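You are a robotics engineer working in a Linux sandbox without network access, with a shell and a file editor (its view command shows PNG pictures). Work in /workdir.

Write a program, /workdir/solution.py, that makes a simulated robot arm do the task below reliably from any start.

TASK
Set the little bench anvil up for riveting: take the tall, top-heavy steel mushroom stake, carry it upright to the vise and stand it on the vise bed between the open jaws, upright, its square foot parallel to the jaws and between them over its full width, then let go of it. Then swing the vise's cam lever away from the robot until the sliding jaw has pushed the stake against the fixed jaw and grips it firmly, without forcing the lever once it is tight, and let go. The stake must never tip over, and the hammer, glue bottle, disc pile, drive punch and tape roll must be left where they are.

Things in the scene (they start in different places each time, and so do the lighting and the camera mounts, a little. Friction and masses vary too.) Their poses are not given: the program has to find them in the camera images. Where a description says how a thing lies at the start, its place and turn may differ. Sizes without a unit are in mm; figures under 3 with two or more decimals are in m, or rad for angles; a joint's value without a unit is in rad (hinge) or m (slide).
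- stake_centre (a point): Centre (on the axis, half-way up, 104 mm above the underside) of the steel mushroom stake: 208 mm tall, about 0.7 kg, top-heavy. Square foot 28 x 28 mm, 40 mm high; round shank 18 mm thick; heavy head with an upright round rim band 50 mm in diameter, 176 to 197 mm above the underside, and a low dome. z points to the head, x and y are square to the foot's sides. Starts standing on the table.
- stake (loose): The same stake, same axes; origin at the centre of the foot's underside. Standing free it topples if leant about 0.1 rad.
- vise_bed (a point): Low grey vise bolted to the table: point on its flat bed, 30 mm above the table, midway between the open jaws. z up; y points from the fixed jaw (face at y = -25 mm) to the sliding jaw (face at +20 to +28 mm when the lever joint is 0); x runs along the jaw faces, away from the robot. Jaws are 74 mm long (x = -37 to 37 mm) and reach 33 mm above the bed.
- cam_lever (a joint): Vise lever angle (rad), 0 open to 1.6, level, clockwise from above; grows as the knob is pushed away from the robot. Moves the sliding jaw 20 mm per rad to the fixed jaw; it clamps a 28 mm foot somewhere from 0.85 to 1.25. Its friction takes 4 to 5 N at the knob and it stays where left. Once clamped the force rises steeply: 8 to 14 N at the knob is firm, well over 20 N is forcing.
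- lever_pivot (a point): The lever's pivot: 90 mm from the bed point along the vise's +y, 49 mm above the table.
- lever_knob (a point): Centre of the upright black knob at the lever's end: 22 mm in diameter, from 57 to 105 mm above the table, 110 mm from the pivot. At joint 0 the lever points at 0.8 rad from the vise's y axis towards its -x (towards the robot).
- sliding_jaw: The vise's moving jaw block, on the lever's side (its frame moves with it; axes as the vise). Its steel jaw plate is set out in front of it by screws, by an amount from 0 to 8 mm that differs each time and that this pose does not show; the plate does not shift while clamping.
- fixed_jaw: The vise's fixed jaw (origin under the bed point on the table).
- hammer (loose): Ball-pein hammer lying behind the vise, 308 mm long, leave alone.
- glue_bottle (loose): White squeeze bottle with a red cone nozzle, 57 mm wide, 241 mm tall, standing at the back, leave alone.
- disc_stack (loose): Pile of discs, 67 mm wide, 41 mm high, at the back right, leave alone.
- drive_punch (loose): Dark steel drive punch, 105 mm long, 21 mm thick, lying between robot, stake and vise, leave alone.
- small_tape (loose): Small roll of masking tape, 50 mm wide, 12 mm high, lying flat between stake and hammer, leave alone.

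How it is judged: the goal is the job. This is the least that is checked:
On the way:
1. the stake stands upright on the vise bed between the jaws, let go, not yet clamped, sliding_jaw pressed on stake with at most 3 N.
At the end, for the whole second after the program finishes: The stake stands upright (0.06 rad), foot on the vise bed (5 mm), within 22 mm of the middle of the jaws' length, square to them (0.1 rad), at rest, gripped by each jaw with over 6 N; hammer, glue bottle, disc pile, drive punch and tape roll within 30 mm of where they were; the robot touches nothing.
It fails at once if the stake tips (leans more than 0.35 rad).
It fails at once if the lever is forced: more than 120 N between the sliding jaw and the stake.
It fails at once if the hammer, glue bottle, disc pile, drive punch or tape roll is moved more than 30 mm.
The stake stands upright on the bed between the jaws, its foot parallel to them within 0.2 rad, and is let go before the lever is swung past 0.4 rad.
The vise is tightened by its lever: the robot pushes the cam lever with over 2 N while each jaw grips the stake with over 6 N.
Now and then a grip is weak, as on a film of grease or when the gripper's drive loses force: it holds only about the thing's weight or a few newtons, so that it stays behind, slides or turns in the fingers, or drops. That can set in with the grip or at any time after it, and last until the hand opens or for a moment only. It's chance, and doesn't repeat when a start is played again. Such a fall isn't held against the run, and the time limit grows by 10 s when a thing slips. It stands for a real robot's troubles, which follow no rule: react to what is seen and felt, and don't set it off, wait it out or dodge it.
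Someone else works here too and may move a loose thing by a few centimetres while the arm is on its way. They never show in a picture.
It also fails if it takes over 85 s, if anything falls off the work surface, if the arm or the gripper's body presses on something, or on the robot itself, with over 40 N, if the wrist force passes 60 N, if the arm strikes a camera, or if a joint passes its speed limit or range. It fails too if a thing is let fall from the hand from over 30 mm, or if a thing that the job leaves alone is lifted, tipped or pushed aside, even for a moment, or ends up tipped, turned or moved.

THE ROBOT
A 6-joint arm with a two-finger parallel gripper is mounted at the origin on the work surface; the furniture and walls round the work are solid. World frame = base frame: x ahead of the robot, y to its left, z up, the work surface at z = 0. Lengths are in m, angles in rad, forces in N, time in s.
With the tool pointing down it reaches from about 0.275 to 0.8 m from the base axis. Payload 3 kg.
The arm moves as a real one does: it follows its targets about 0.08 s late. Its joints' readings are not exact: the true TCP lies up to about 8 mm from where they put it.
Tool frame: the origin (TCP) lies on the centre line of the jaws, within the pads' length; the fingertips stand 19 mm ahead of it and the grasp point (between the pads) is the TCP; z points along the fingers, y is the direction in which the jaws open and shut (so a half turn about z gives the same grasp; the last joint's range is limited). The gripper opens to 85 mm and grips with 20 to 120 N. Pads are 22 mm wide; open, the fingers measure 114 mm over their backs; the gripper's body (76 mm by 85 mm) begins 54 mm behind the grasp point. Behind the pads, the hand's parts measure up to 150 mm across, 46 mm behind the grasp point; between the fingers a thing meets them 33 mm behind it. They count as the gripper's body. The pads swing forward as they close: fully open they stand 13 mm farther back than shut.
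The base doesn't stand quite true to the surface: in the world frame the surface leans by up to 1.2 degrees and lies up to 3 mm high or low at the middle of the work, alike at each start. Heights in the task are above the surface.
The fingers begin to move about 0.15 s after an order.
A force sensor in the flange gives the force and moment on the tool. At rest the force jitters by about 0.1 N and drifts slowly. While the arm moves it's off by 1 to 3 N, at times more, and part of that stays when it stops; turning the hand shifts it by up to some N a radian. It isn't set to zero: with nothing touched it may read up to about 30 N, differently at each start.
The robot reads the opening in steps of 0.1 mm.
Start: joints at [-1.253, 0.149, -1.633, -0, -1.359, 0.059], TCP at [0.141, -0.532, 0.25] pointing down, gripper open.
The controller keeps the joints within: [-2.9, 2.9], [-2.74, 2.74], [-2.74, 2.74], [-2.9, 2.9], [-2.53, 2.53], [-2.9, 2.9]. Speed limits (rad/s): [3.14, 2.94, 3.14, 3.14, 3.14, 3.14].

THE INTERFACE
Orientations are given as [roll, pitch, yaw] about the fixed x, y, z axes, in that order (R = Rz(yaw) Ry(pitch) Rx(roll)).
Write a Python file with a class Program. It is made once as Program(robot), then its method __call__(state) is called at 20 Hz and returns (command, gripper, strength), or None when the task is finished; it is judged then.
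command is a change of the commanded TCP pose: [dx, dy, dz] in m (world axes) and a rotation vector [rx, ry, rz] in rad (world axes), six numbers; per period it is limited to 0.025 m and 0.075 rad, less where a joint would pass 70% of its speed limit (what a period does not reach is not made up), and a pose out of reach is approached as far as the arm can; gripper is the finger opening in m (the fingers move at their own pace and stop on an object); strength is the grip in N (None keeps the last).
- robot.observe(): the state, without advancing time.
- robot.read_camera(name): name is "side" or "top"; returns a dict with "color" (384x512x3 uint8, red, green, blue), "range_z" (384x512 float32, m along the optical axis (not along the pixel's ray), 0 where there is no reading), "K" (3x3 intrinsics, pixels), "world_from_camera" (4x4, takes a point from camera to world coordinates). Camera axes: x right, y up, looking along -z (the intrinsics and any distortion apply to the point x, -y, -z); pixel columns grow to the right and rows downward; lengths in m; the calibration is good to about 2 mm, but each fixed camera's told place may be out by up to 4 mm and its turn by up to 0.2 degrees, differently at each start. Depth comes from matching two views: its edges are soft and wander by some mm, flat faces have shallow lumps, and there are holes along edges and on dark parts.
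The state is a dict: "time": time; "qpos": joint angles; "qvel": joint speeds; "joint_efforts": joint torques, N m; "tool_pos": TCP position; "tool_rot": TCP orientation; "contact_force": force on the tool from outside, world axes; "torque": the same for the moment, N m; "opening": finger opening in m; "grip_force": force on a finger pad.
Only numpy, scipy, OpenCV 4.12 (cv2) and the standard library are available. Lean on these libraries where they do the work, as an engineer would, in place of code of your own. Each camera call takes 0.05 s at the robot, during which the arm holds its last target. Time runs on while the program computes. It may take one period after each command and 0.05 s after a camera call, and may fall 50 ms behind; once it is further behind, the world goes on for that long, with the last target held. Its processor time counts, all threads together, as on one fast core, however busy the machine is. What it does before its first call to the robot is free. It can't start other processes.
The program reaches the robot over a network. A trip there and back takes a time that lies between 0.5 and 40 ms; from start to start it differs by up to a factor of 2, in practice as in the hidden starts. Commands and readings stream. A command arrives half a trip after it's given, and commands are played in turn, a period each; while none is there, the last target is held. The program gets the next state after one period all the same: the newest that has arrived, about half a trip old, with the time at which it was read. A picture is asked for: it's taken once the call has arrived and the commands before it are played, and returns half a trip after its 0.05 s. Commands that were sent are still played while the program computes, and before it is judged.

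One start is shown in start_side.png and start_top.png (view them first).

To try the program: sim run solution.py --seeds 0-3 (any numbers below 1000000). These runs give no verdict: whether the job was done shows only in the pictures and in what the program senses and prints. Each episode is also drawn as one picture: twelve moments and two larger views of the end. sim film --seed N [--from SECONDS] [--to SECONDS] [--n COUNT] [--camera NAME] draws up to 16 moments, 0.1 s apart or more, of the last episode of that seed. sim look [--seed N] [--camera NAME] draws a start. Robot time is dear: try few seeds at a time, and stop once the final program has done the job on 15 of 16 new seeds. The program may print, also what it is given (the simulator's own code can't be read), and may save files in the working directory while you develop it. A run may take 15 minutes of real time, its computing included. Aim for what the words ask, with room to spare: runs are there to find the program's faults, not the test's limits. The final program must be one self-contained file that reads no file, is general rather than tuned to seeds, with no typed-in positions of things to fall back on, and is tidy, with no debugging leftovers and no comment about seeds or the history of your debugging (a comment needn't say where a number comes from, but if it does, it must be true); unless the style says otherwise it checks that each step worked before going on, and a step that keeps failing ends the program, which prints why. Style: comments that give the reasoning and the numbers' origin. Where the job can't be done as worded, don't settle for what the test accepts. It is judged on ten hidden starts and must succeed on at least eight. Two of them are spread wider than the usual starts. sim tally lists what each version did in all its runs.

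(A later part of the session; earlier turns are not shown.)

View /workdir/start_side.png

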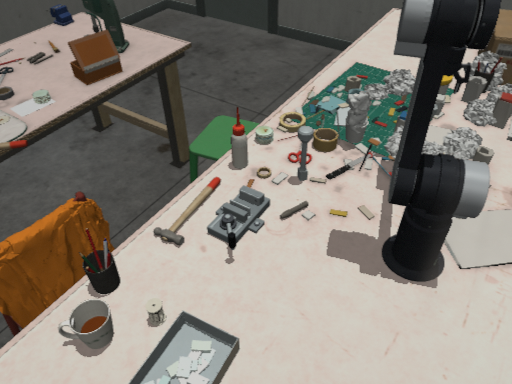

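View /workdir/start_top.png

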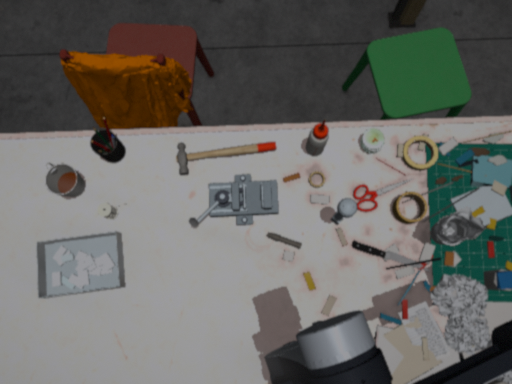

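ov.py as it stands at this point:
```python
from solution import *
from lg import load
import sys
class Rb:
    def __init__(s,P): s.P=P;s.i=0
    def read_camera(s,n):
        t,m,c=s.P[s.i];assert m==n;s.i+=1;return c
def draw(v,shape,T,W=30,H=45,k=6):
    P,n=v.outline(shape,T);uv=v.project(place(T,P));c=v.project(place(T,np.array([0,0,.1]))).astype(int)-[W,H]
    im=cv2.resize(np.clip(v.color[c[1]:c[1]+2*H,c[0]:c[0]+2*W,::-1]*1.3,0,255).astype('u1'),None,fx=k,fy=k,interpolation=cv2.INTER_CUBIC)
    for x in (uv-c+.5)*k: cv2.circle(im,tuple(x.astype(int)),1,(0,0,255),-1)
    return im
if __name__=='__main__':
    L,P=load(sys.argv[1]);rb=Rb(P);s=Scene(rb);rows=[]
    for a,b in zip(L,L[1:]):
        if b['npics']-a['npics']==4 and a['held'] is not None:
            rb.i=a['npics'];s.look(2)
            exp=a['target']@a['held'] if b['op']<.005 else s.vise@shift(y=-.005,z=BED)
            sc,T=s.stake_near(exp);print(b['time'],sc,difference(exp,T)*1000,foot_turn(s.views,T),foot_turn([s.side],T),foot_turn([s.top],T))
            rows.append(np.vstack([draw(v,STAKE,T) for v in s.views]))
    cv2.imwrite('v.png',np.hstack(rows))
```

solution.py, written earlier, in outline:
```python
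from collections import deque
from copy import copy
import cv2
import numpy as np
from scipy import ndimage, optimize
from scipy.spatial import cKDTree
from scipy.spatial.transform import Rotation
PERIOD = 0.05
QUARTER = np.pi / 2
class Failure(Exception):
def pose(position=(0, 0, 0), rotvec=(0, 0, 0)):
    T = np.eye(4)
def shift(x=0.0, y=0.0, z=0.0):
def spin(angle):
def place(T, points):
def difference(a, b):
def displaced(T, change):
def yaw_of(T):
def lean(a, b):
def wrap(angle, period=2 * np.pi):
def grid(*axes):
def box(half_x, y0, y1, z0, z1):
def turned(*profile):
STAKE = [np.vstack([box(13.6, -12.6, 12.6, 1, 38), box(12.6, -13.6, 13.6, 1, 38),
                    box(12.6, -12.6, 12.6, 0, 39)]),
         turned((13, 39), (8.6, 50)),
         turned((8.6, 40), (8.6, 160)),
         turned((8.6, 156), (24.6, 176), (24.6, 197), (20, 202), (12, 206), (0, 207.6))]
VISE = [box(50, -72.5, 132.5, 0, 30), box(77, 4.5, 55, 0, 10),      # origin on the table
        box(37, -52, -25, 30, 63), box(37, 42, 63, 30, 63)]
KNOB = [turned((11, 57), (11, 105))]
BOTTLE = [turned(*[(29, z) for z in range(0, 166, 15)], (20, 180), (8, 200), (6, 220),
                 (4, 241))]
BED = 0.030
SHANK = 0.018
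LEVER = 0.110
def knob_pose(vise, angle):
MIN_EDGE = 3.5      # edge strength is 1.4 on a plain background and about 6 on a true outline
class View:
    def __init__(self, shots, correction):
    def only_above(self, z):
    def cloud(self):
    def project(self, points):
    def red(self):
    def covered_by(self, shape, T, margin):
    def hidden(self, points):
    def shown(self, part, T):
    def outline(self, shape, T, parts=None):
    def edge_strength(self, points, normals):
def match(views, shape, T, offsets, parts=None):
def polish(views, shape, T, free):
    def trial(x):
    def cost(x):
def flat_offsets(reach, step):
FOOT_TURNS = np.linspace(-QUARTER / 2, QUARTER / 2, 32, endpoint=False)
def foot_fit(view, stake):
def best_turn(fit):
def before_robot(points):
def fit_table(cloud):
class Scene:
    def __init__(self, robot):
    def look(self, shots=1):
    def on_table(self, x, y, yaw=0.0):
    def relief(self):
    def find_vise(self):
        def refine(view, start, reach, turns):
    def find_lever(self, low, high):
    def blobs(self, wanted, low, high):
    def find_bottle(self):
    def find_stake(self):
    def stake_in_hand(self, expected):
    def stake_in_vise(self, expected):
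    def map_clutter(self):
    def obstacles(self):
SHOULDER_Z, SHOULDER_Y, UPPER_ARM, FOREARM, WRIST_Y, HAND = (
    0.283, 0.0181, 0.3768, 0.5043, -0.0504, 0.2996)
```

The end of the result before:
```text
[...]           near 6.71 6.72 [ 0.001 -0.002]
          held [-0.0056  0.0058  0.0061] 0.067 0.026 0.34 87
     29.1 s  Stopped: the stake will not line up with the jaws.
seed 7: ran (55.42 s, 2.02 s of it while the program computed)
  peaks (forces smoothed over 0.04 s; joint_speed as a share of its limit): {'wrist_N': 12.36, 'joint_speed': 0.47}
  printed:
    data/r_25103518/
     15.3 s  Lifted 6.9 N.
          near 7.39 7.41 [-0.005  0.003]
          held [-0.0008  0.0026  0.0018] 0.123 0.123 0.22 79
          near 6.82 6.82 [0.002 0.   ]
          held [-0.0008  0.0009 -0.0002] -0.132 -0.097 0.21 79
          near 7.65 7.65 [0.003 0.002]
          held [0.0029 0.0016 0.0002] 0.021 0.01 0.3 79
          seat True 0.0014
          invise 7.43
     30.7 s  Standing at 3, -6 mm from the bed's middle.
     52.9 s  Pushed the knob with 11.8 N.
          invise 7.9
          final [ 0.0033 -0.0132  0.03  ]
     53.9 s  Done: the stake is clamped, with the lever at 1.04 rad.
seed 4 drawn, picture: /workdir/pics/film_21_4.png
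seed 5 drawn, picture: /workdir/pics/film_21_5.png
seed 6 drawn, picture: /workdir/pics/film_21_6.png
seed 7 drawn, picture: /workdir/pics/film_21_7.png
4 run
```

```bash
cd /workdir; cat > ov2.py <<'E'
from ov import *
import pickle
rows=[]
for fn in sys.argv[1:]:
    L,P=load(fn);rb=Rb(P);s=Scene(rb);ims=[]
    for a,b in zip(L,L[1:]):
        if b['npics']-a['npics']==4 and a['held'] is not None and a['op']<.005:
            rb.i=a['npics'];s.look(2);T=a['target']@b['held']
            ims.append(np.vstack([draw(s.top,STAKE,T,26,24,5),draw(s.side,STAKE,T,26,42,5)]))
    rows.append(np.hstack((ims+[ims[0]*0]*7)[:6]))
cv2.imwrite('v.png',np.vstack(rows))
E
python3 ov2.py 25103522 25103429 25103518
```

View /workdir/v.png

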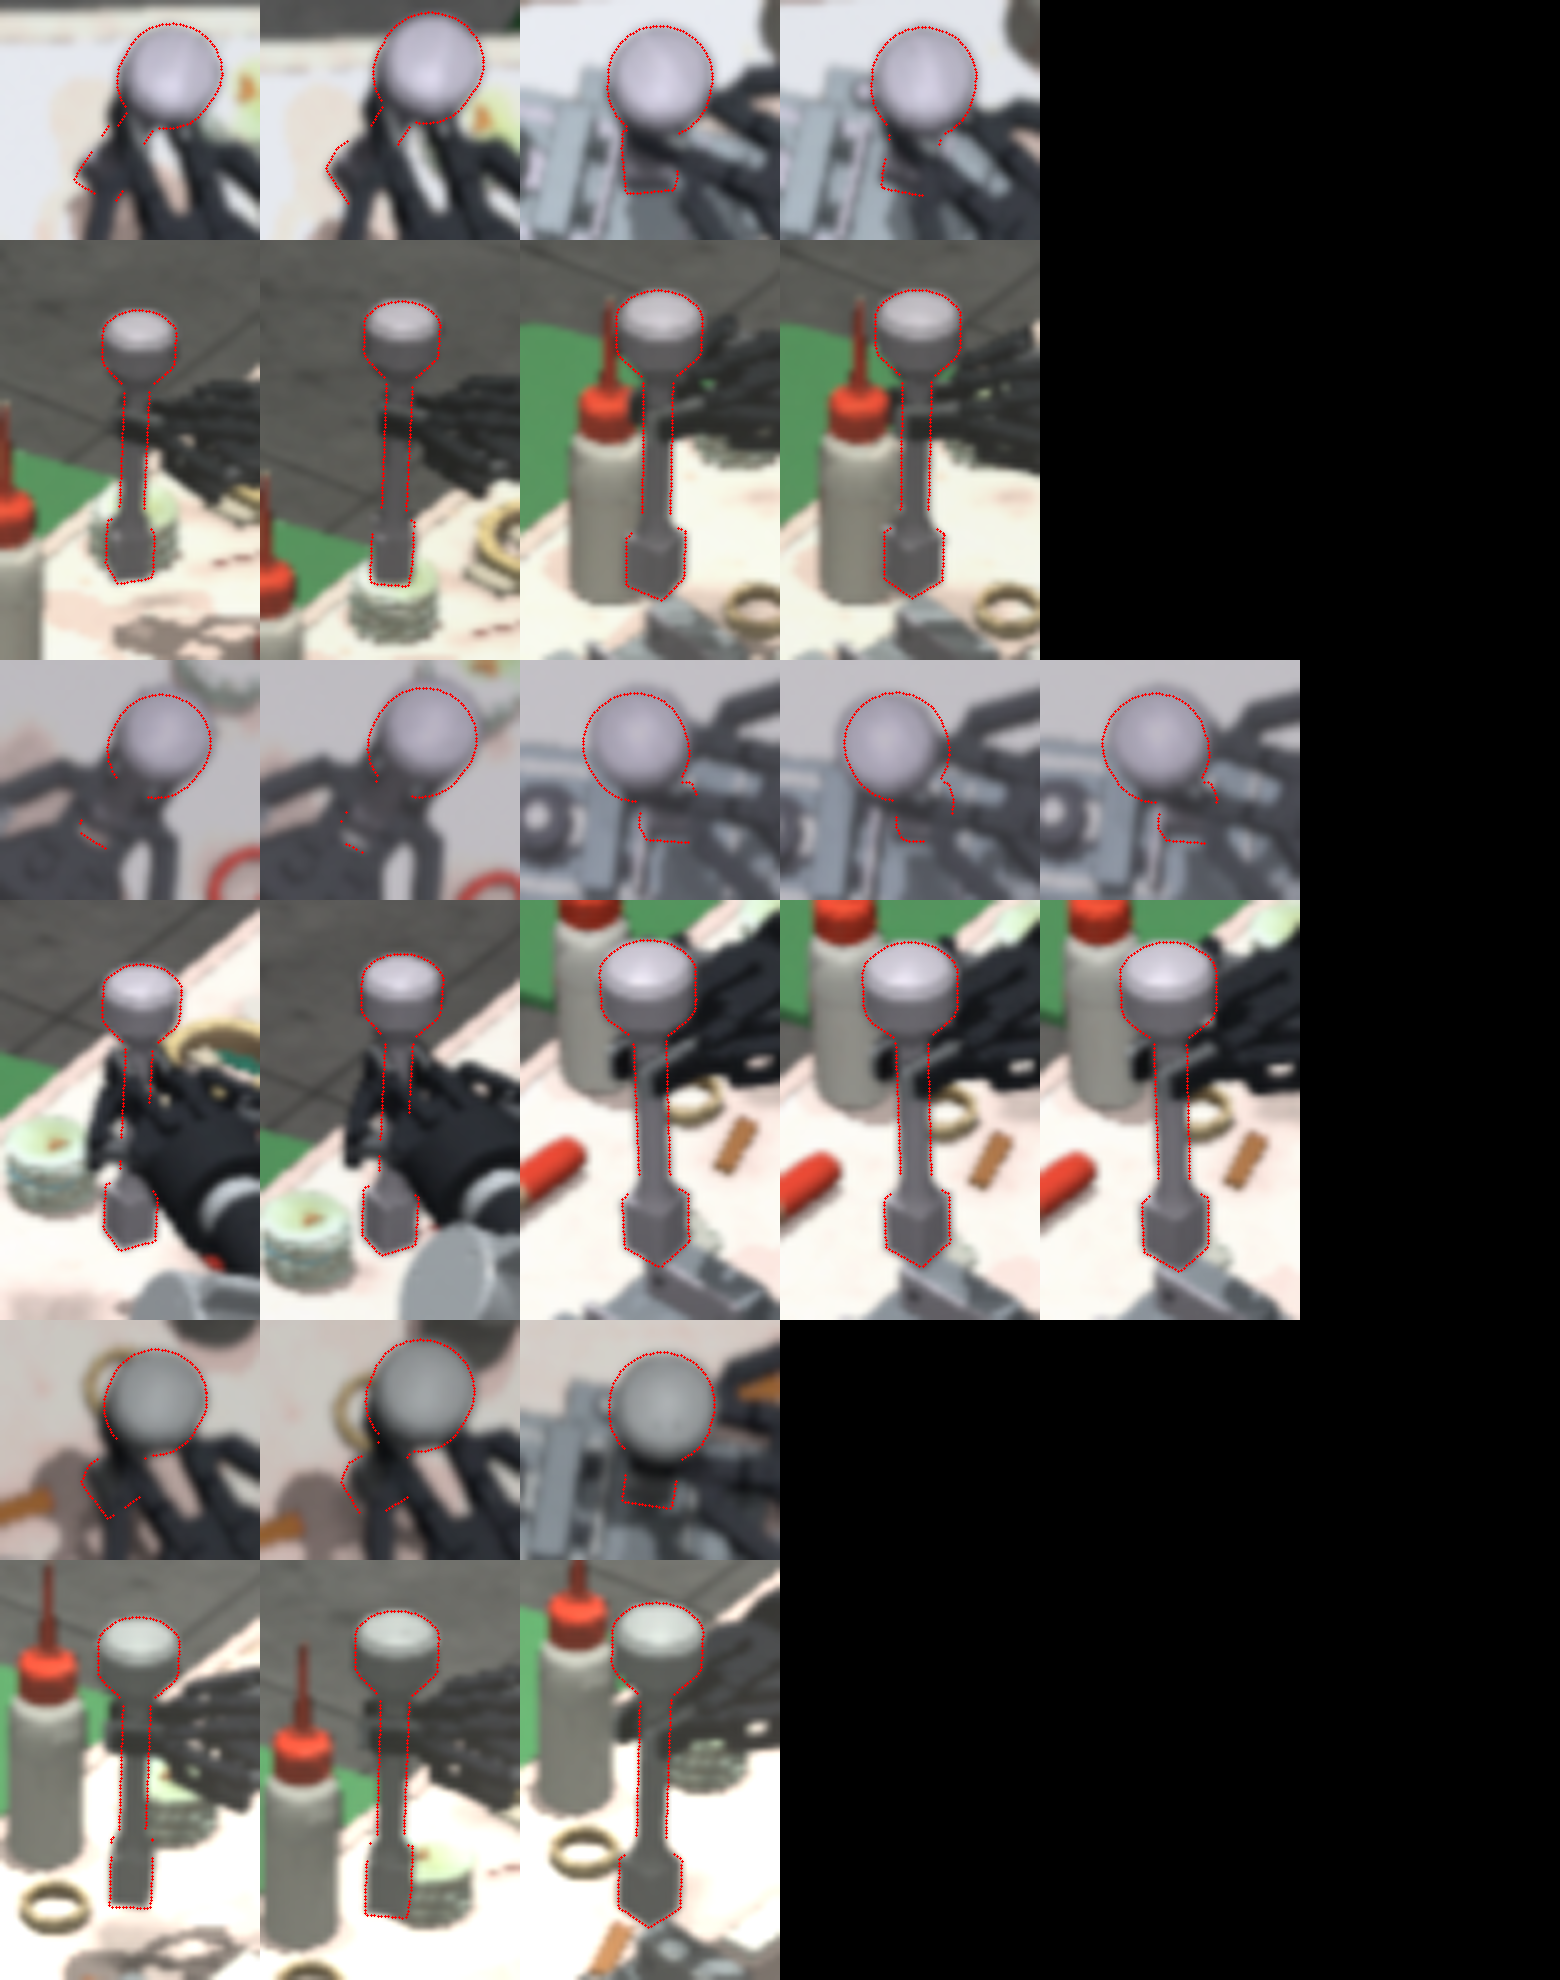

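```bash
cd /workdir; cat > ds.py <<'E'
from ov import *
import pickle,io,contextlib
D={}
for fn in sys.argv[1:]:
    L,P=load(fn);rb=Rb(P);s=Scene(rb);first=s.side;out=[];held=None
    for a,b in zip(L,L[1:]):
        k=b['npics']-a['npics']
        if k and a['npics']+k<=len(P) and a['time']>1:
            rb.i=a['npics'];s.look(k//2)
            tool=pose(b['tool_pos'],Rotation.from_euler('xyz',b['tool_rot']).as_rotvec())
            if a['held'] is not None and a['op']<.005:
                if held is None: held=a['held']
                out.append(('hand',s.views,tool@held))
            elif a['held'] is not None and 'stand' in a['ph']: out.append(('stand',s.views,s.vise@shift(y=-.004,z=BED)))
            elif 'clamp' in a['ph']: out.append(('clamp',s.views,s.vise@shift(y=-.011,z=BED)))
            else:
                held=None;out=[('table',s.views,s.find_stake())]
    D[fn]=(s.vise,first,out)
pickle.dump(D,open('data/ds.pkl','wb'))
E
python3 ds.py 24620655 24823497 24823432 24823456 25103522 25103411 25103429 25103518 >/dev/null
cat > p1.py <<'E'
from solution import *
import pickle
np.set_printoptions(precision=1,suppress=True,linewidth=250)
D=pickle.load(open('data/ds.pkl','rb'))
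def mk(ds):
    def es(self,points,normals):
        if not len(normals): return np.zeros(points.shape[:-1])
        uv=self.project(points).reshape(-1,len(normals),2);t=0
        dd=ds[0] if self.eye[2]>1.2 else ds[1]
        for e in dd:
            o,i=(cv2.remap(self.color,(uv+d*normals).astype('f4'),None,cv2.INTER_LINEAR) for d in (e,-e))
            t=t+np.sqrt(np.linalg.norm(o-i,axis=-1)+2)
        return (t/len(dd)).reshape(points.shape[:-1])
    View.edge_strength=es
for ds in (((.7,),(.7,)),((1.4,),(.7,)),((.7,1.5,2.3),(.7,))):
  mk(ds);print(ds)
  for fn,(vise,first,out) in D.items():
    r=[]
    for kind,(top,side),T in out:
        if kind=='hand':
            views=[top.only_above(T[2,3]+.165),side];st=np.arange(-.012,.013,.003)
            U=polish(views,STAKE,match(views,STAKE,T,grid(st,st,np.arange(-.024,.013,.003)))[1],[0,1,2])[1]
            r.append(str((U-T)[:3,3]*1000))
        elif kind!='table':
            views=[v.only_above(T[2,3]+.06) for v in(top,side)]
            U=polish(views,STAKE,match(views,STAKE,T,flat_offsets(.024,.0015))[1],[0,1])[1]
            r.append(kind+str(place(np.linalg.inv(vise),U[:3,3])[:2]*1000))
    print(fn,' '.join(r[:11]))
E
python3 p1.py
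```

```text
((0.7,), (0.7,))
24620655 clamp[ -5.9 -10.8]
24823497 [-1.5  4.5  1.7] [-0.8  4.8  3.1] [0.3 2.1 1.2] [-1.2  5.   3.3] [-1.7  5.3  3. ] [-1.6  5.   3.3] [0.5 1.4 1. ] [-1.3  4.9  3.1] [-1.7  4.4  2.1] [-1.4  4.7  3.2] [ 0.2  0.9 -0.4]
24823432 [ 0.4  0.6 -2.2] [ 2.4  6.1 -1.6] [ 2.9  7.1 -2. ] [ 3.8  7.4 -1.9] [ 1.6  7.1 -1.2] [ 1.3  6.7 -1.4] [ 1.6  7.4 -0.8] [ 1.1  7.  -0.9] [ 1.1  6.5 -0.9] [ 2.5  6.7 -2.2] [ 0.1  3.1 -2.5]
24823456 [ 2.1 -1.4  0.8] [ 0.6 -1.1  0.1] [ 0.2 -1.5 -2.2] [ 1.5 -1.  -0.4] [ 1.  -1.2 -0.7] [ 1.  -0.4  0.4] [ 0.2 -0.3 -0.4] [ 0.2 -0.3 -0.1]
25103522 [ 1.7 -0.7 -2.3] [ 0.9 -0.3 -1.2] [1.6 4.  1.4] [2.  2.  0.5] stand[ 0.3 -3.3] clamp[  1.4 -11.9]
25103411 [-0.1  0.3  3. ] [-0.1 -0.1  4.4] [ 2.1 -2.1 -0.3] stand[-1.4 -8.4] clamp[ -1.8 -14.2]
25103429 [-3.5  3.2  1.1] [-3.9  4.4  3.3] [-0.7  2.7  0.2] [ 1.8 -2.1 -4. ] [ 2.3 -2.1 -4.9]
25103518 [-1.3  2.7 -0.1] [-1.1  3.  -0. ] [-0.   2.1  0.7] stand[ 3.2 -6.4] clamp[  3.2 -13.2]
((1.4,), (0.7,))
24620655 clamp[ -4.6 -11.5]
24823497 [-1.4  4.5  1.7] [0.8 2.4 0.9] [0.3 2.1 1. ] [-1.5  5.6  4.1] [-1.8  5.6  3.4] [ 0.6  1.6 -0.1] [0.6 1.6 0.9] [ 0.7  1.5 -1. ] [ 0.3  1.3 -0.7] [ 0.6  1.1 -0.1] [ 0.1  1.2 -0.5]
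24823432 [ 0.9 -0.5 -2.9] [ 3.2  5.8 -2.2] [ 3.1  6.8 -2.3] [ 3.7  7.  -2.1] [ 1.9  6.8 -1.4] [ 1.4  6.6 -1.6] [ 2.9  7.1 -1.8] [ 1.2  6.8 -1. ] [ 0.8  6.5 -1. ] [ 2.8  6.4 -2.3] [ 0.8  2.3 -3.4]
24823456 [ 1.2 -0.2  1.8] [ 0.2 -0.6  0.7] [-0.3 -1.  -1.7] [ 1.1 -0.5 -0.2] [ 0.6 -0.6 -0.3] [0.4 0.1 0.8] [-0.4  0.2  0.1] [-0.4  0.2  0.3]
25103522 [ 2.5 -1.5 -2.9] [ 1.1  0.2 -0.9] [1.3 4.3 1.6] [ 4.5 -1.3 -2.4] stand[ 0.1 -3.3] clamp[  1.9 -12.6]
25103411 [-0.   0.6  3.4] [-0.3  0.4  4.6] [ 2.4 -2.4 -0.4] stand[-1.5 -8.4] clamp[ -1.6 -14.1]
25103429 [-4.2  3.9  1.8] [-4.3  5.1  3.6] [-0.6  2.9 -0.2] [ 2.2 -2.6 -4.9] [ 2.9 -2.5 -5.4]
25103518 [-2.   3.9  0.5] [-1.9  4.2  0.8] [-0.4  2.6  1.4] stand[ 3.6 -6.8] clamp[  3.3 -13.4]
((0.7, 1.5, 2.3), (0.7,))
24620655 clamp[ -4.8 -11.4]
24823497 [-2.4  5.8  2.6] [0.8 2.5 1.2] [0.4 1.9 1.1] [0.5 2.3 0.7] [-1.1  4.3  2.1] [ 0.6  1.4 -0.2] [0.5 1.8 1.2] [ 0.7  1.5 -1.1] [ 0.3  1.2 -0.3] [-1.   4.1  2.9] [-0.   1.3  0. ]
24823432 [ 1.  -0.9 -3.2] [ 3.   5.4 -2.5] [ 3.1  6.4 -2.6] [ 4.   6.7 -2.3] [ 1.8  6.9 -1.4] [ 1.6  6.4 -1.8] [ 2.3  7.  -1.5] [ 1.3  6.7 -1.1] [ 0.8  6.5 -0.9] [ 2.9  6.3 -2.4] [ 0.7  2.4 -3.3]
24823456 [ 1.1 -0.2  1.6] [ 0.1 -0.7  0.6] [-0.4 -0.9 -1.6] [ 1.2 -0.8 -0.5] [ 0.3 -0.4 -0. ] [-0.1  0.4  1.1] [-0.5  0.6  0.2] [-0.6  0.6  0.5]
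25103522 [ 1.4 -0.1 -1.5] [ 1.8 -0.2 -1.8] [1.3 4.6 1.8] [ 4.4 -1.4 -2.3] stand[ 0.2 -3.4] clamp[  1.9 -12.5]
25103411 [-0.5  0.9  3.5] [-0.4  0.4  4.6] [ 2.5 -2.6 -0.8] stand[-1.6 -8.4] clamp[ -1.7 -14. ]
25103429 [-4.   4.   1.7] [-4.8  5.2  3.8] [-3.3  5.2  2. ] [ 2.3 -3.1 -4.9] [ 2.8 -2.4 -5.3]
25103518 [-2.   3.8  0.5] [-2.2  4.8  1.4] [-0.4  2.7  1.3] stand[ 3.6 -6.8] clamp[  3.3 -13.4]
```

```bash
cd /workdir; cat > p2.py <<'E'
from solution import *
import pickle
np.set_printoptions(precision=1,suppress=True,linewidth=250)
D=pickle.load(open('data/ds.pkl','rb'))
for fn,(vise,first,out) in D.items():
    print(fn)
    for kind,(top,side),T in out[:8]:
        views=[top.only_above(T[2,3]+.165),side.only_above(T[2,3]+(.06 if kind in('stand','clamp') else -1))];st=np.arange(-.012,.013,.003)
        U=polish(views,STAKE,match(views,STAKE,T,grid(st,st,np.arange(-.024,.013,.003)))[1],[0,1,2])[1]
        head=place(U,np.array([0,0,.19]));ray=(head-side.eye)/np.linalg.norm(head-side.eye)
        U=pose(ray*((T-U)[:3,3]@ray))@U
        ts=np.arange(-.012,.0121,.0015);P,n=views[0].outline(STAKE,U)
        sc=views[0].edge_strength(place(U,P)+ts[:,None,None]*ray,n).mean(1)
        # depth blob
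        c=top.cloud();pl=fit_table(c);head=place(U,np.array([0,0,.2]))
        m=(np.linalg.norm(c[...,:2]-head[:2],axis=-1)<.045)&(abs(c[...,2]-head[2])<.022)
        uv=np.argwhere(m).mean(0)[::-1];d=(uv-top.project(head))*(top.eye[2]-head[2])/463
        inner=np.linalg.norm(c[...,:2]-c[m][:,:2].mean(0),axis=-1)<.012
        print('  ',kind,(U-T)[:3,3]*1000,sc,'t',ts[sc.argmax()].round(4)*1000,'blob',-d[::-1]*1000,m.sum(),'z %.1f'%((np.median(c[m&inner][:,2])-head[2]-.006-(pl@[.45,0,1]))*1000))
E
python3 p2.py
```

```text
24620655
   table [ 6.  -8.1 13. ] [4.1 4.1 4.  3.9 3.8 3.7 3.5 3.3 3.1 2.9 2.8 2.7 2.6 2.6 2.5 2.5 2.5] t -12.0 blob [-13.8  18. ] 202 z 19.7
   clamp [-3.9  0.1 -3.3] [3.8 3.7 3.7 3.9 4.2 4.5 4.6 4.7 4.7 4.6 4.5 4.4 4.3 4.3 4.2 4.1 3.9] t -1.5 blob [-6.   3.1] 272 z 7.7
24823497
   table [ 0.1 -0.5  0.8] [4.4 4.7 5.1 5.5 6.  6.4 6.8 7.  7.  6.9 6.7 6.4 6.  5.4 5.1 5.1 5.1] t -1.5 blob [-3.2  2.3] 217 z 2.3
   hand [ 0.6  0.8 -0.7] [5.1 5.4 5.7 6.  6.2 6.2 6.1 5.9 5.5 5.  4.5 4.3 4.1 4.  4.  4.  3.9] t -4.5 blob [-3.4  5. ] 264 z 3.9
   hand [ 1.5  1.  -0.1] [4.4 4.5 4.8 5.  5.1 5.1 5.1 5.2 5.  4.7 4.3 3.9 3.6 3.3 3.2 3.1 3. ] t -1.5 blob [-6.9  2.5] 195 z 2.6
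   hand [ 1.1  0.7 -0. ] [4.5 4.6 4.9 5.1 5.1 5.1 5.2 5.3 5.1 4.8 4.3 3.9 3.7 3.5 3.3 3.2 3.1] t -1.5 blob [-4.6  1.9] 237 z 2.6
   hand [ 1.3  1.  -0.1] [4.4 4.6 4.9 5.1 5.2 5.2 5.2 5.2 5.1 4.8 4.5 4.1 3.9 3.6 3.5 3.4 3.4] t -6.0 blob [-5.3  3.7] 253 z 3.7
   hand [ 0.9  1.1 -0.6] [4.5 4.6 4.8 5.1 5.2 5.1 4.9 4.9 5.  4.9 4.7 4.4 4.  3.7 3.6 3.5 3.4] t -6.0 blob [-6.1  1. ] 257 z 4.1
   hand [ 1.   0.9 -0.3] [4.4 4.6 4.8 5.1 5.2 5.2 5.  5.2 5.2 5.  4.7 4.3 4.1 3.8 3.7 3.5 3.4] t -0.0 blob [-8.   2.4] 249 z 3.2
   hand [1.1 0.5 0.2] [4.5 4.7 5.  5.1 5.2 5.1 5.1 5.2 5.2 5.  4.8 4.4 4.2 4.  3.8 3.7 3.6] t -1.5 blob [-5.8  1.2] 230 z 3.4
24823432
   table [-0.2  0.6 -1. ] [4.2 4.4 4.7 5.1 5.5 6.  6.4 6.8 7.1 7.2 7.  6.7 6.3 5.6 5.5 5.5 5.4] t 1.5 blob [-6.3  1.8] 200 z -1.0
   hand [ 0.1  1.2 -1.9] [5.5 5.5 5.4 5.3 5.3 5.4 5.5 5.7 5.9 5.9 5.8 5.6 5.4 5.1 4.9 4.8 4.7] t 1.5 blob [-5.1  2.4] 306 z -0.9
   hand [ 3.3  5.1 -2.6] [4.5 4.6 4.5 4.7 5.3 5.8 6.2 6.3 6.2 6.  5.7 5.3 4.9 4.6 4.2 3.9 3.6] t -1.5 blob [-4.7  1.8] 255 z -0.1
   hand [ 3.9  6.  -3. ] [4.4 4.5 4.5 4.6 5.3 6.1 6.5 6.7 6.5 6.1 5.7 5.3 4.9 4.5 4.2 3.9 3.6] t -1.5 blob [-5.7  1.4] 265 z -0.8
   hand [ 4.6  6.4 -2.8] [4.6 4.5 4.4 4.6 5.4 6.2 6.6 6.7 6.6 6.3 5.9 5.3 4.7 4.3 4.  3.8 3.5] t -1.5 blob [-6.9 -0.1] 269 z 0.6
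   hand [ 3.2  5.3 -2.9] [4.3 4.2 4.4 4.9 5.7 6.2 6.4 6.2 5.9 5.5 5.  4.6 4.3 4.  3.8 3.6 3.3] t -3.0 blob [-5.   2.4] 254 z -0.8
   hand [ 2.7  5.  -3. ] [4.3 4.3 4.6 4.9 5.5 6.  6.2 6.1 5.8 5.4 5.1 4.7 4.3 4.  3.8 3.6 3.3] t -3.0 blob [-5.5  4. ] 257 z 0.3
   hand [ 3.4  5.3 -2.7] [4.4 4.5 4.6 5.1 5.8 6.4 6.5 6.3 6.  5.7 5.2 4.7 4.3 4.  3.8 3.5 3.2] t -3.0 blob [-6.3  3.5] 244 z -0.1
24823456
   table [ 0. -0.  0.] [4.4 4.5 4.6 4.6 4.6 4.8 5.2 5.5 5.5 5.4 5.2 5.  5.  5.  5.  4.8 4.6] t -0.0 blob [-4.7  1.8] 143 z -3.8
   hand [ 1.4 -0.2  1.6] [4.1 4.1 4.2 4.5 4.8 5.3 5.9 6.3 6.6 6.7 6.5 6.1 5.6 5.2 4.8 4.4 4. ] t 1.5 blob [-2.8 -2.8] 217 z -3.5
   hand [ 0.1 -0.5  0.7] [3.7 3.9 4.2 4.3 4.3 4.4 4.8 5.3 5.5 5.6 5.4 5.2 5.  4.7 4.4 4.2 4. ] t 1.5 blob [-3.4 -1.6] 237 z -5.7
   hand [-1. -0. -1.] [3.5 3.6 3.9 4.1 4.1 4.3 4.6 4.9 5.2 5.5 5.5 5.1 4.7 4.4 4.3 4.2 4.2] t 1.5 blob [-1.7 -1.7] 228 z -3.8
   hand [0.6 0.1 0.5] [3.5 3.8 4.1 4.4 4.4 4.3 4.6 5.1 5.4 5.6 5.5 5.3 5.2 4.9 4.6 4.3 4.1] t 1.5 blob [-1.5 -3.4] 259 z -4.9
   hand [ 0.2 -0.1  0.2] [3.6 3.9 4.2 4.5 4.5 4.5 4.8 5.2 5.5 5.6 5.4 5.1 4.8 4.6 4.3 4.1 4. ] t 1.5 blob [-4.  -3.4] 266 z -3.9
   hand [ 0.7 -0.   0.7] [3.7 4.  4.3 4.5 4.6 4.7 5.1 5.4 5.6 5.6 5.3 5.  4.6 4.5 4.3 4.1 4. ] t -0.0 blob [-3.1 -3.5] 260 z -2.8
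   hand [-0.1  0.  -0.1] [3.6 4.  4.3 4.6 4.7 4.7 5.  5.3 5.5 5.5 5.3 5.1 4.7 4.5 4.2 4.  3.9] t -0.0 blob [-1.6 -2.8] 206 z -1.8
25103522
   table [-0.3  0.9 -1.5] [4.2 4.5 4.8 5.2 5.6 6.  6.4 6.7 6.8 6.8 6.8 6.7 6.4 6.  5.5 5.4 5.4] t 1.5 blob [-4.7 -0.2] 199 z -0.8
   hand [ 0.5  1.  -1.1] [4.2 4.4 4.5 4.7 4.8 4.9 5.1 5.6 5.9 6.2 6.2 6.1 5.8 5.4 5.  4.7 4.5] t 3.0 blob [-6.  -2.3] 242 z 0.5
   hand [ 0.3  0.6 -0.7] [4.5 4.6 4.8 5.2 5.5 5.7 6.  6.3 6.6 6.7 6.6 6.3 5.9 5.5 5.3 5.3 5.2] t 1.5 blob [-6.  -0.9] 250 z -0.6
   hand [ 2.9  2.1 -0.1] [4.1 4.5 5.  5.2 5.6 6.1 6.4 6.1 5.8 5.8 5.6 5.3 5.  4.7 4.5 4.3 4.1] t -3.0 blob [-5.1  0.2] 257 z 1.5
   hand [2.4 1.6 0.1] [4.4 4.6 4.8 4.8 4.9 5.  5.6 5.9 6.  5.8 5.8 5.7 5.4 5.1 4.7 4.3 3.9] t -0.0 blob [-4.8 -1.4] 246 z 1.1
   stand [ 0.2  1.1 -1.1] [4.  4.2 4.2 4.1 4.1 4.1 4.1 4.7 5.2 5.4 5.2 5.3 5.6 5.6 5.3 5.  4.6] t 6.0 blob [-2.  -1.1] 242 z 2.3
   clamp [ 0.   0.4 -0.5] [4.2 4.3 4.3 4.3 4.1 3.9 4.  4.5 5.  5.6 5.9 5.9 5.9 5.7 5.3 5.  4.6] t 4.5 blob [-2.4  0.3] 224 z 2.4
25103411
   table [ 0.2 -0.5  0.7] [4.7 4.9 5.  5.1 5.2 5.4 5.6 5.8 5.8 5.6 5.4 4.8 4.6 4.9 5.2 5.3 5.2] t -0.0 blob [-1.7  2. ] 161 z 6.8
   hand [ 0.6 -1.1  2. ] [4.8 5.  5.1 5.1 5.1 5.4 5.7 5.8 5.7 5.5 5.2 5.  5.  4.9 4.8 4.7 4.5] t -1.5 blob [-4.7  3.5] 201 z 3.3
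   hand [ 0.7 -1.8  3.3] [4.7 4.9 5.1 5.1 5.1 5.6 5.9 6.  5.8 5.4 5.  4.9 4.9 4.9 4.7 4.6 4.4] t -1.5 blob [-2.7  2.7] 243 z 4.0
   hand [ 1.  -0.4  1.2] [4.2 4.4 4.5 4.6 4.5 4.4 4.4 5.2 6.  6.4 6.5 6.2 5.8 5.4 4.9 4.4 4.1] t 3.0 blob [-4.6 -2.7] 203 z 4.3
   stand [-3.  -2.7  0.6] [4.7 4.6 4.4 4.  3.8 4.  4.4 4.8 5.2 5.4 5.4 5.4 5.2 4.8 4.3 4.1 4. ] t 3.0 blob [-6.3 -1.3] 150 z 6.1
   clamp [-2.7 -2.1  0.3] [4.  3.9 3.8 3.5 3.9 4.5 5.  5.2 5.2 5.4 5.3 5.1 4.7 4.4 4.1 3.8 3.7] t 1.5 blob [-5.9  1.3] 139 z 5.6
25103429
   table [-0.1  0.4 -0.6] [3.9 4.1 4.2 4.4 4.6 4.8 5.3 5.6 5.8 5.8 5.5 5.1 4.4 4.5 4.4 4.3 4.1] t -0.0 blob [-1.7 -0.2] 192 z -2.6
   hand [-1.5 -0.1 -1.2] [4.6 4.7 4.9 5.  5.1 5.2 5.1 5.  4.9 4.6 4.3 4.2 4.3 4.3 4.2 4.1 3.9] t -4.5 blob [-0.6  1.8] 228 z -2.9
   hand [-0.9 -0.6  0.1] [4.6 4.8 5.  5.1 5.2 5.  4.7 4.4 4.2 4.  4.1 4.3 4.4 4.3 4.3 4.1 4. ] t -6.0 blob [-1.5  1. ] 208 z -6.9
   hand [ 0.4  1.3 -1.1] [3.4 3.7 3.9 4.2 4.4 4.4 4.5 4.6 4.4 4.2 4.2 4.4 4.3 4.  3.7 3.6 3.5] t -1.5 blob [-3.4 -0. ] 256 z -0.7
   hand [-0.5  0.8 -1.3] [3.4 3.6 3.8 4.2 4.4 4.4 4.1 4.1 4.  3.8 4.2 4.5 4.4 4.1 3.9 3.7 3.6] t 4.5 blob [-3.7 -1.8] 251 z -3.8
   hand [-0.3  1.3 -1.7] [3.4 3.5 3.9 4.2 4.4 4.4 4.1 4.  3.8 3.8 4.  4.4 4.5 4.3 3.9 3.6 3.5] t 6.0 blob [-1.9  0.2] 266 z -1.3
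25103518
   table [-0.1 -0.1  0.1] [3.8 4.  4.2 4.4 4.7 5.1 5.5 5.8 5.9 5.8 5.6 5.3 5.1 5.  5.  4.9 4.7] t -0.0 blob [-2.4 -1. ] 165 z -0.0
   hand [-0.1  0.9 -1.4] [4.7 4.6 4.8 5.1 5.5 5.7 5.8 5.8 5.8 5.5 5.1 4.7 4.6 4.6 4.6 4.6 4.6] t -1.5 blob [-3.9  1.7] 211 z -1.3
   hand [ 0.2  1.  -1.3] [5.  5.2 5.5 5.8 6.1 6.3 6.3 6.2 5.9 5.6 5.3 5.  4.7 4.5 4.2 4.  3.8] t -3.0 blob [-4.8  3.6] 273 z -2.4
   hand [ 0.9  0.8 -0.3] [4.3 4.6 4.9 5.1 5.2 5.6 5.8 5.8 5.7 5.5 5.3 5.2 4.9 4.6 4.2 3.9 3.7] t -1.5 blob [-5.  1.] 229 z -1.1
   stand [ 1.  -0.1  0.9] [3.1 3.1 3.2 3.3 3.4 3.5 3.5 3.7 4.  4.4 4.6 4.8 4.9 4.9 4.7 4.5 4.2] t 6.0 blob [-3.   0.5] 204 z -2.1
   clamp [ 1.1 -0.1  0.9] [4.  4.  4.  3.9 3.8 3.6 3.6 3.8 4.1 4.5 4.8 4.9 4.9 4.8 4.6 4.5 4.4] t 6.0 blob [-2.1  2.2] 193 z -2.3
```

```bash
cd /workdir; cat > p3.py <<'E'
from solution import *
import pickle
np.set_printoptions(precision=2,suppress=True,linewidth=250)
D=pickle.load(open('data/ds.pkl','rb'))
def plain(v,T):
    c=v.cloud();g=v.color.mean(-1);tb=np.median(g[before_robot(c)&(abs(c[...,1])<.35)&(abs(c[...,2])<.03)])
    P,n=v.outline([turned((22,-4),(22,36))],T);uv=v.project(place(T,P));uv=uv[n[:,1]>-.7]+n[n[:,1]>-.7]*.7
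    return (ndimage.map_coordinates(g,uv.T[::-1],order=1)>.75*tb).mean() if len(uv) else 0
for fn,(vise,first,out) in D.items():
    r=[];pl=[];pp=[];pr=[];ps=[]
    for kind,(top,side),T in out:
        if kind=='hand':
            views=[top.only_above(T[2,3]+.165),side];st=np.arange(-.009,.0091,.0015);o=grid(st,st,np.arange(-.024,.0121,.0015))
            sc=np.hstack([v.edge_strength(place(T,P+o[:,None]),n) for v in views for P,n in [v.outline(STAKE,T)]]).mean(1)
            w=np.exp((sc-sc.max())/.08-(o[:,:2]**2).sum(1)/2/.004**2);U=T@pose(w@o/w.sum());ps.append((U-T)[:3,3]*1000)
            f=foot_fit(side,U);r.append(best_turn(f));pl.append(plain(side,U));pp.append(np.ptp(f));pr.append(plain(first,U))
        elif kind=='table' and fn!='24620655':
            for v in(top,side):
                f=foot_fit(v,T);r.append(best_turn(f));pl.append(plain(v,T));pp.append(np.ptp(f));pr.append(-1)
    print(fn);print(np.array([r,pl,pr,pp]));print(' '.join(str(p.round(1)) for p in ps[:8]))
E
python3 p3.py
```

```text
24620655
[]

24823497
[[-0.06  0.07  0.09  0.13  0.12  0.11  0.13  0.08  0.12  0.12  0.08  0.07  0.18  0.13  0.1   0.08]
 [ 0.6   0.69  0.6   0.64  0.64  0.62  0.62  0.62  0.62  0.62  0.61  0.42  0.28  0.27  0.64  0.62]
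 [-1.   -1.    0.61  0.64  0.64  0.64  0.64  0.63  0.64  0.63  0.62  0.62  0.63  0.62  0.64  0.64]
 [ 0.1   0.14  0.23  0.21  0.22  0.26  0.39  0.53  0.27  0.16  0.15  0.17  0.34  0.35  0.24  0.23]]
[-1.   3.9  1.2] [0.4 2.9 1.7] [0.1 2.5 1.5] [0.2 2.7 1.1] [0.  2.8 0.8] [0.3 2.  0.1] [0.2 2.4 0.8] [ 0.2  2.2 -0.4]
24823432
[[ 0.03 -0.01  0.07 -0.02  0.    0.    0.    0.    0.    0.    0.    0.    0.    0.    0.04]
 [ 0.38  0.8   0.7   0.62  0.43  0.    0.    0.    0.    0.    0.    0.71  0.78  0.68  0.54]
 [-1.   -1.    0.44  0.81  0.8   0.8   0.81  0.8   0.8   0.8   0.8   0.81  0.8   0.8   0.81]
 [ 0.3   0.14  0.21  0.18  0.    0.    0.    0.    0.    0.    0.    0.    0.    0.    0.09]]
[ 0.5  0.4 -2.7] [ 2.5  5.5 -2. ] [ 2.9  6.7 -1.9] [ 3.4  7.1 -1.8] [ 1.8  6.8 -1.3] [ 1.9  6.5 -1.6] [ 2.6  7.  -1.4] [ 1.5  6.6 -1.1]
24823456
[[ 0.    0.06  0.22  0.19  0.19  0.12  0.2   0.22  0.18  0.15]
 [ 0.63  0.73  0.78  0.62  0.64  0.58  0.62  0.62  0.59  0.61]
 [-1.   -1.    0.64  0.6   0.64  0.58  0.63  0.64  0.59  0.61]
 [ 0.    0.14  0.23  0.13  0.15  0.17  0.27  0.31  0.33  0.34]]
[ 1.7 -1.   1.1] [ 0.9 -1.1  0.1] [ 0.2 -1.3 -2. ] [ 1.5 -1.1 -0.6] [ 0.9 -0.7 -0.4] [ 0.6 -0.3  0.3] [ 0.4 -0.3 -0.1] [ 0.3 -0.2 -0. ]
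25103522
[[ 0.   -0.01  0.26 -0.22  0.18  0.23]
 [ 0.38  0.79  0.54  0.76  0.43  0.44]
 [-1.   -1.    0.33  0.55  0.46  0.46]
 [ 0.16  0.16  0.09  0.17  0.22  0.2 ]]
[ 1.8 -0.7 -2.1] [ 1.1 -0.4 -1.5] [1.7 3.6 1. ] [2.6 1.4 0.1]
25103411
[[ 0.01 -0.02 -0.01  0.02  0.  ]
 [ 0.56  0.64  0.73  0.41  0.  ]
 [-1.   -1.    0.69  0.36  0.74]
 [ 0.24  0.16  0.24  0.23  0.  ]]
[0.1 0.2 2.8] [-0.1 -0.1  4.2] [ 2.1 -1.9  0.2]
25103429
[[ 0.04 -0.06 -0.17 -0.05 -0.09 -0.02  0.01]
 [ 0.59  0.53  0.69  0.8   0.69  0.75  0.74]
 [-1.   -1.    0.67  0.83  0.7   0.75  0.74]
 [ 0.2   0.14  0.17  0.23  0.33  0.35  0.35]]
[-2.1  1.8 -0.1] [-2.7  2.9  2.2] [-0.1  1.7 -1.3] [-0.3  0.7 -1.4] [-0.1  1.2 -1.8]
25103518
[[ 0.1  -0.02  0.16 -0.    0.05]
 [ 0.12  0.52  0.95  0.67  0.55]
 [-1.   -1.    0.72  0.53  0.28]
 [ 0.16  0.14  0.21  0.21  0.3 ]]
[-0.6  1.8 -1. ] [-1.1  3.  -0.2] [0.4 1.4 0.3]
```

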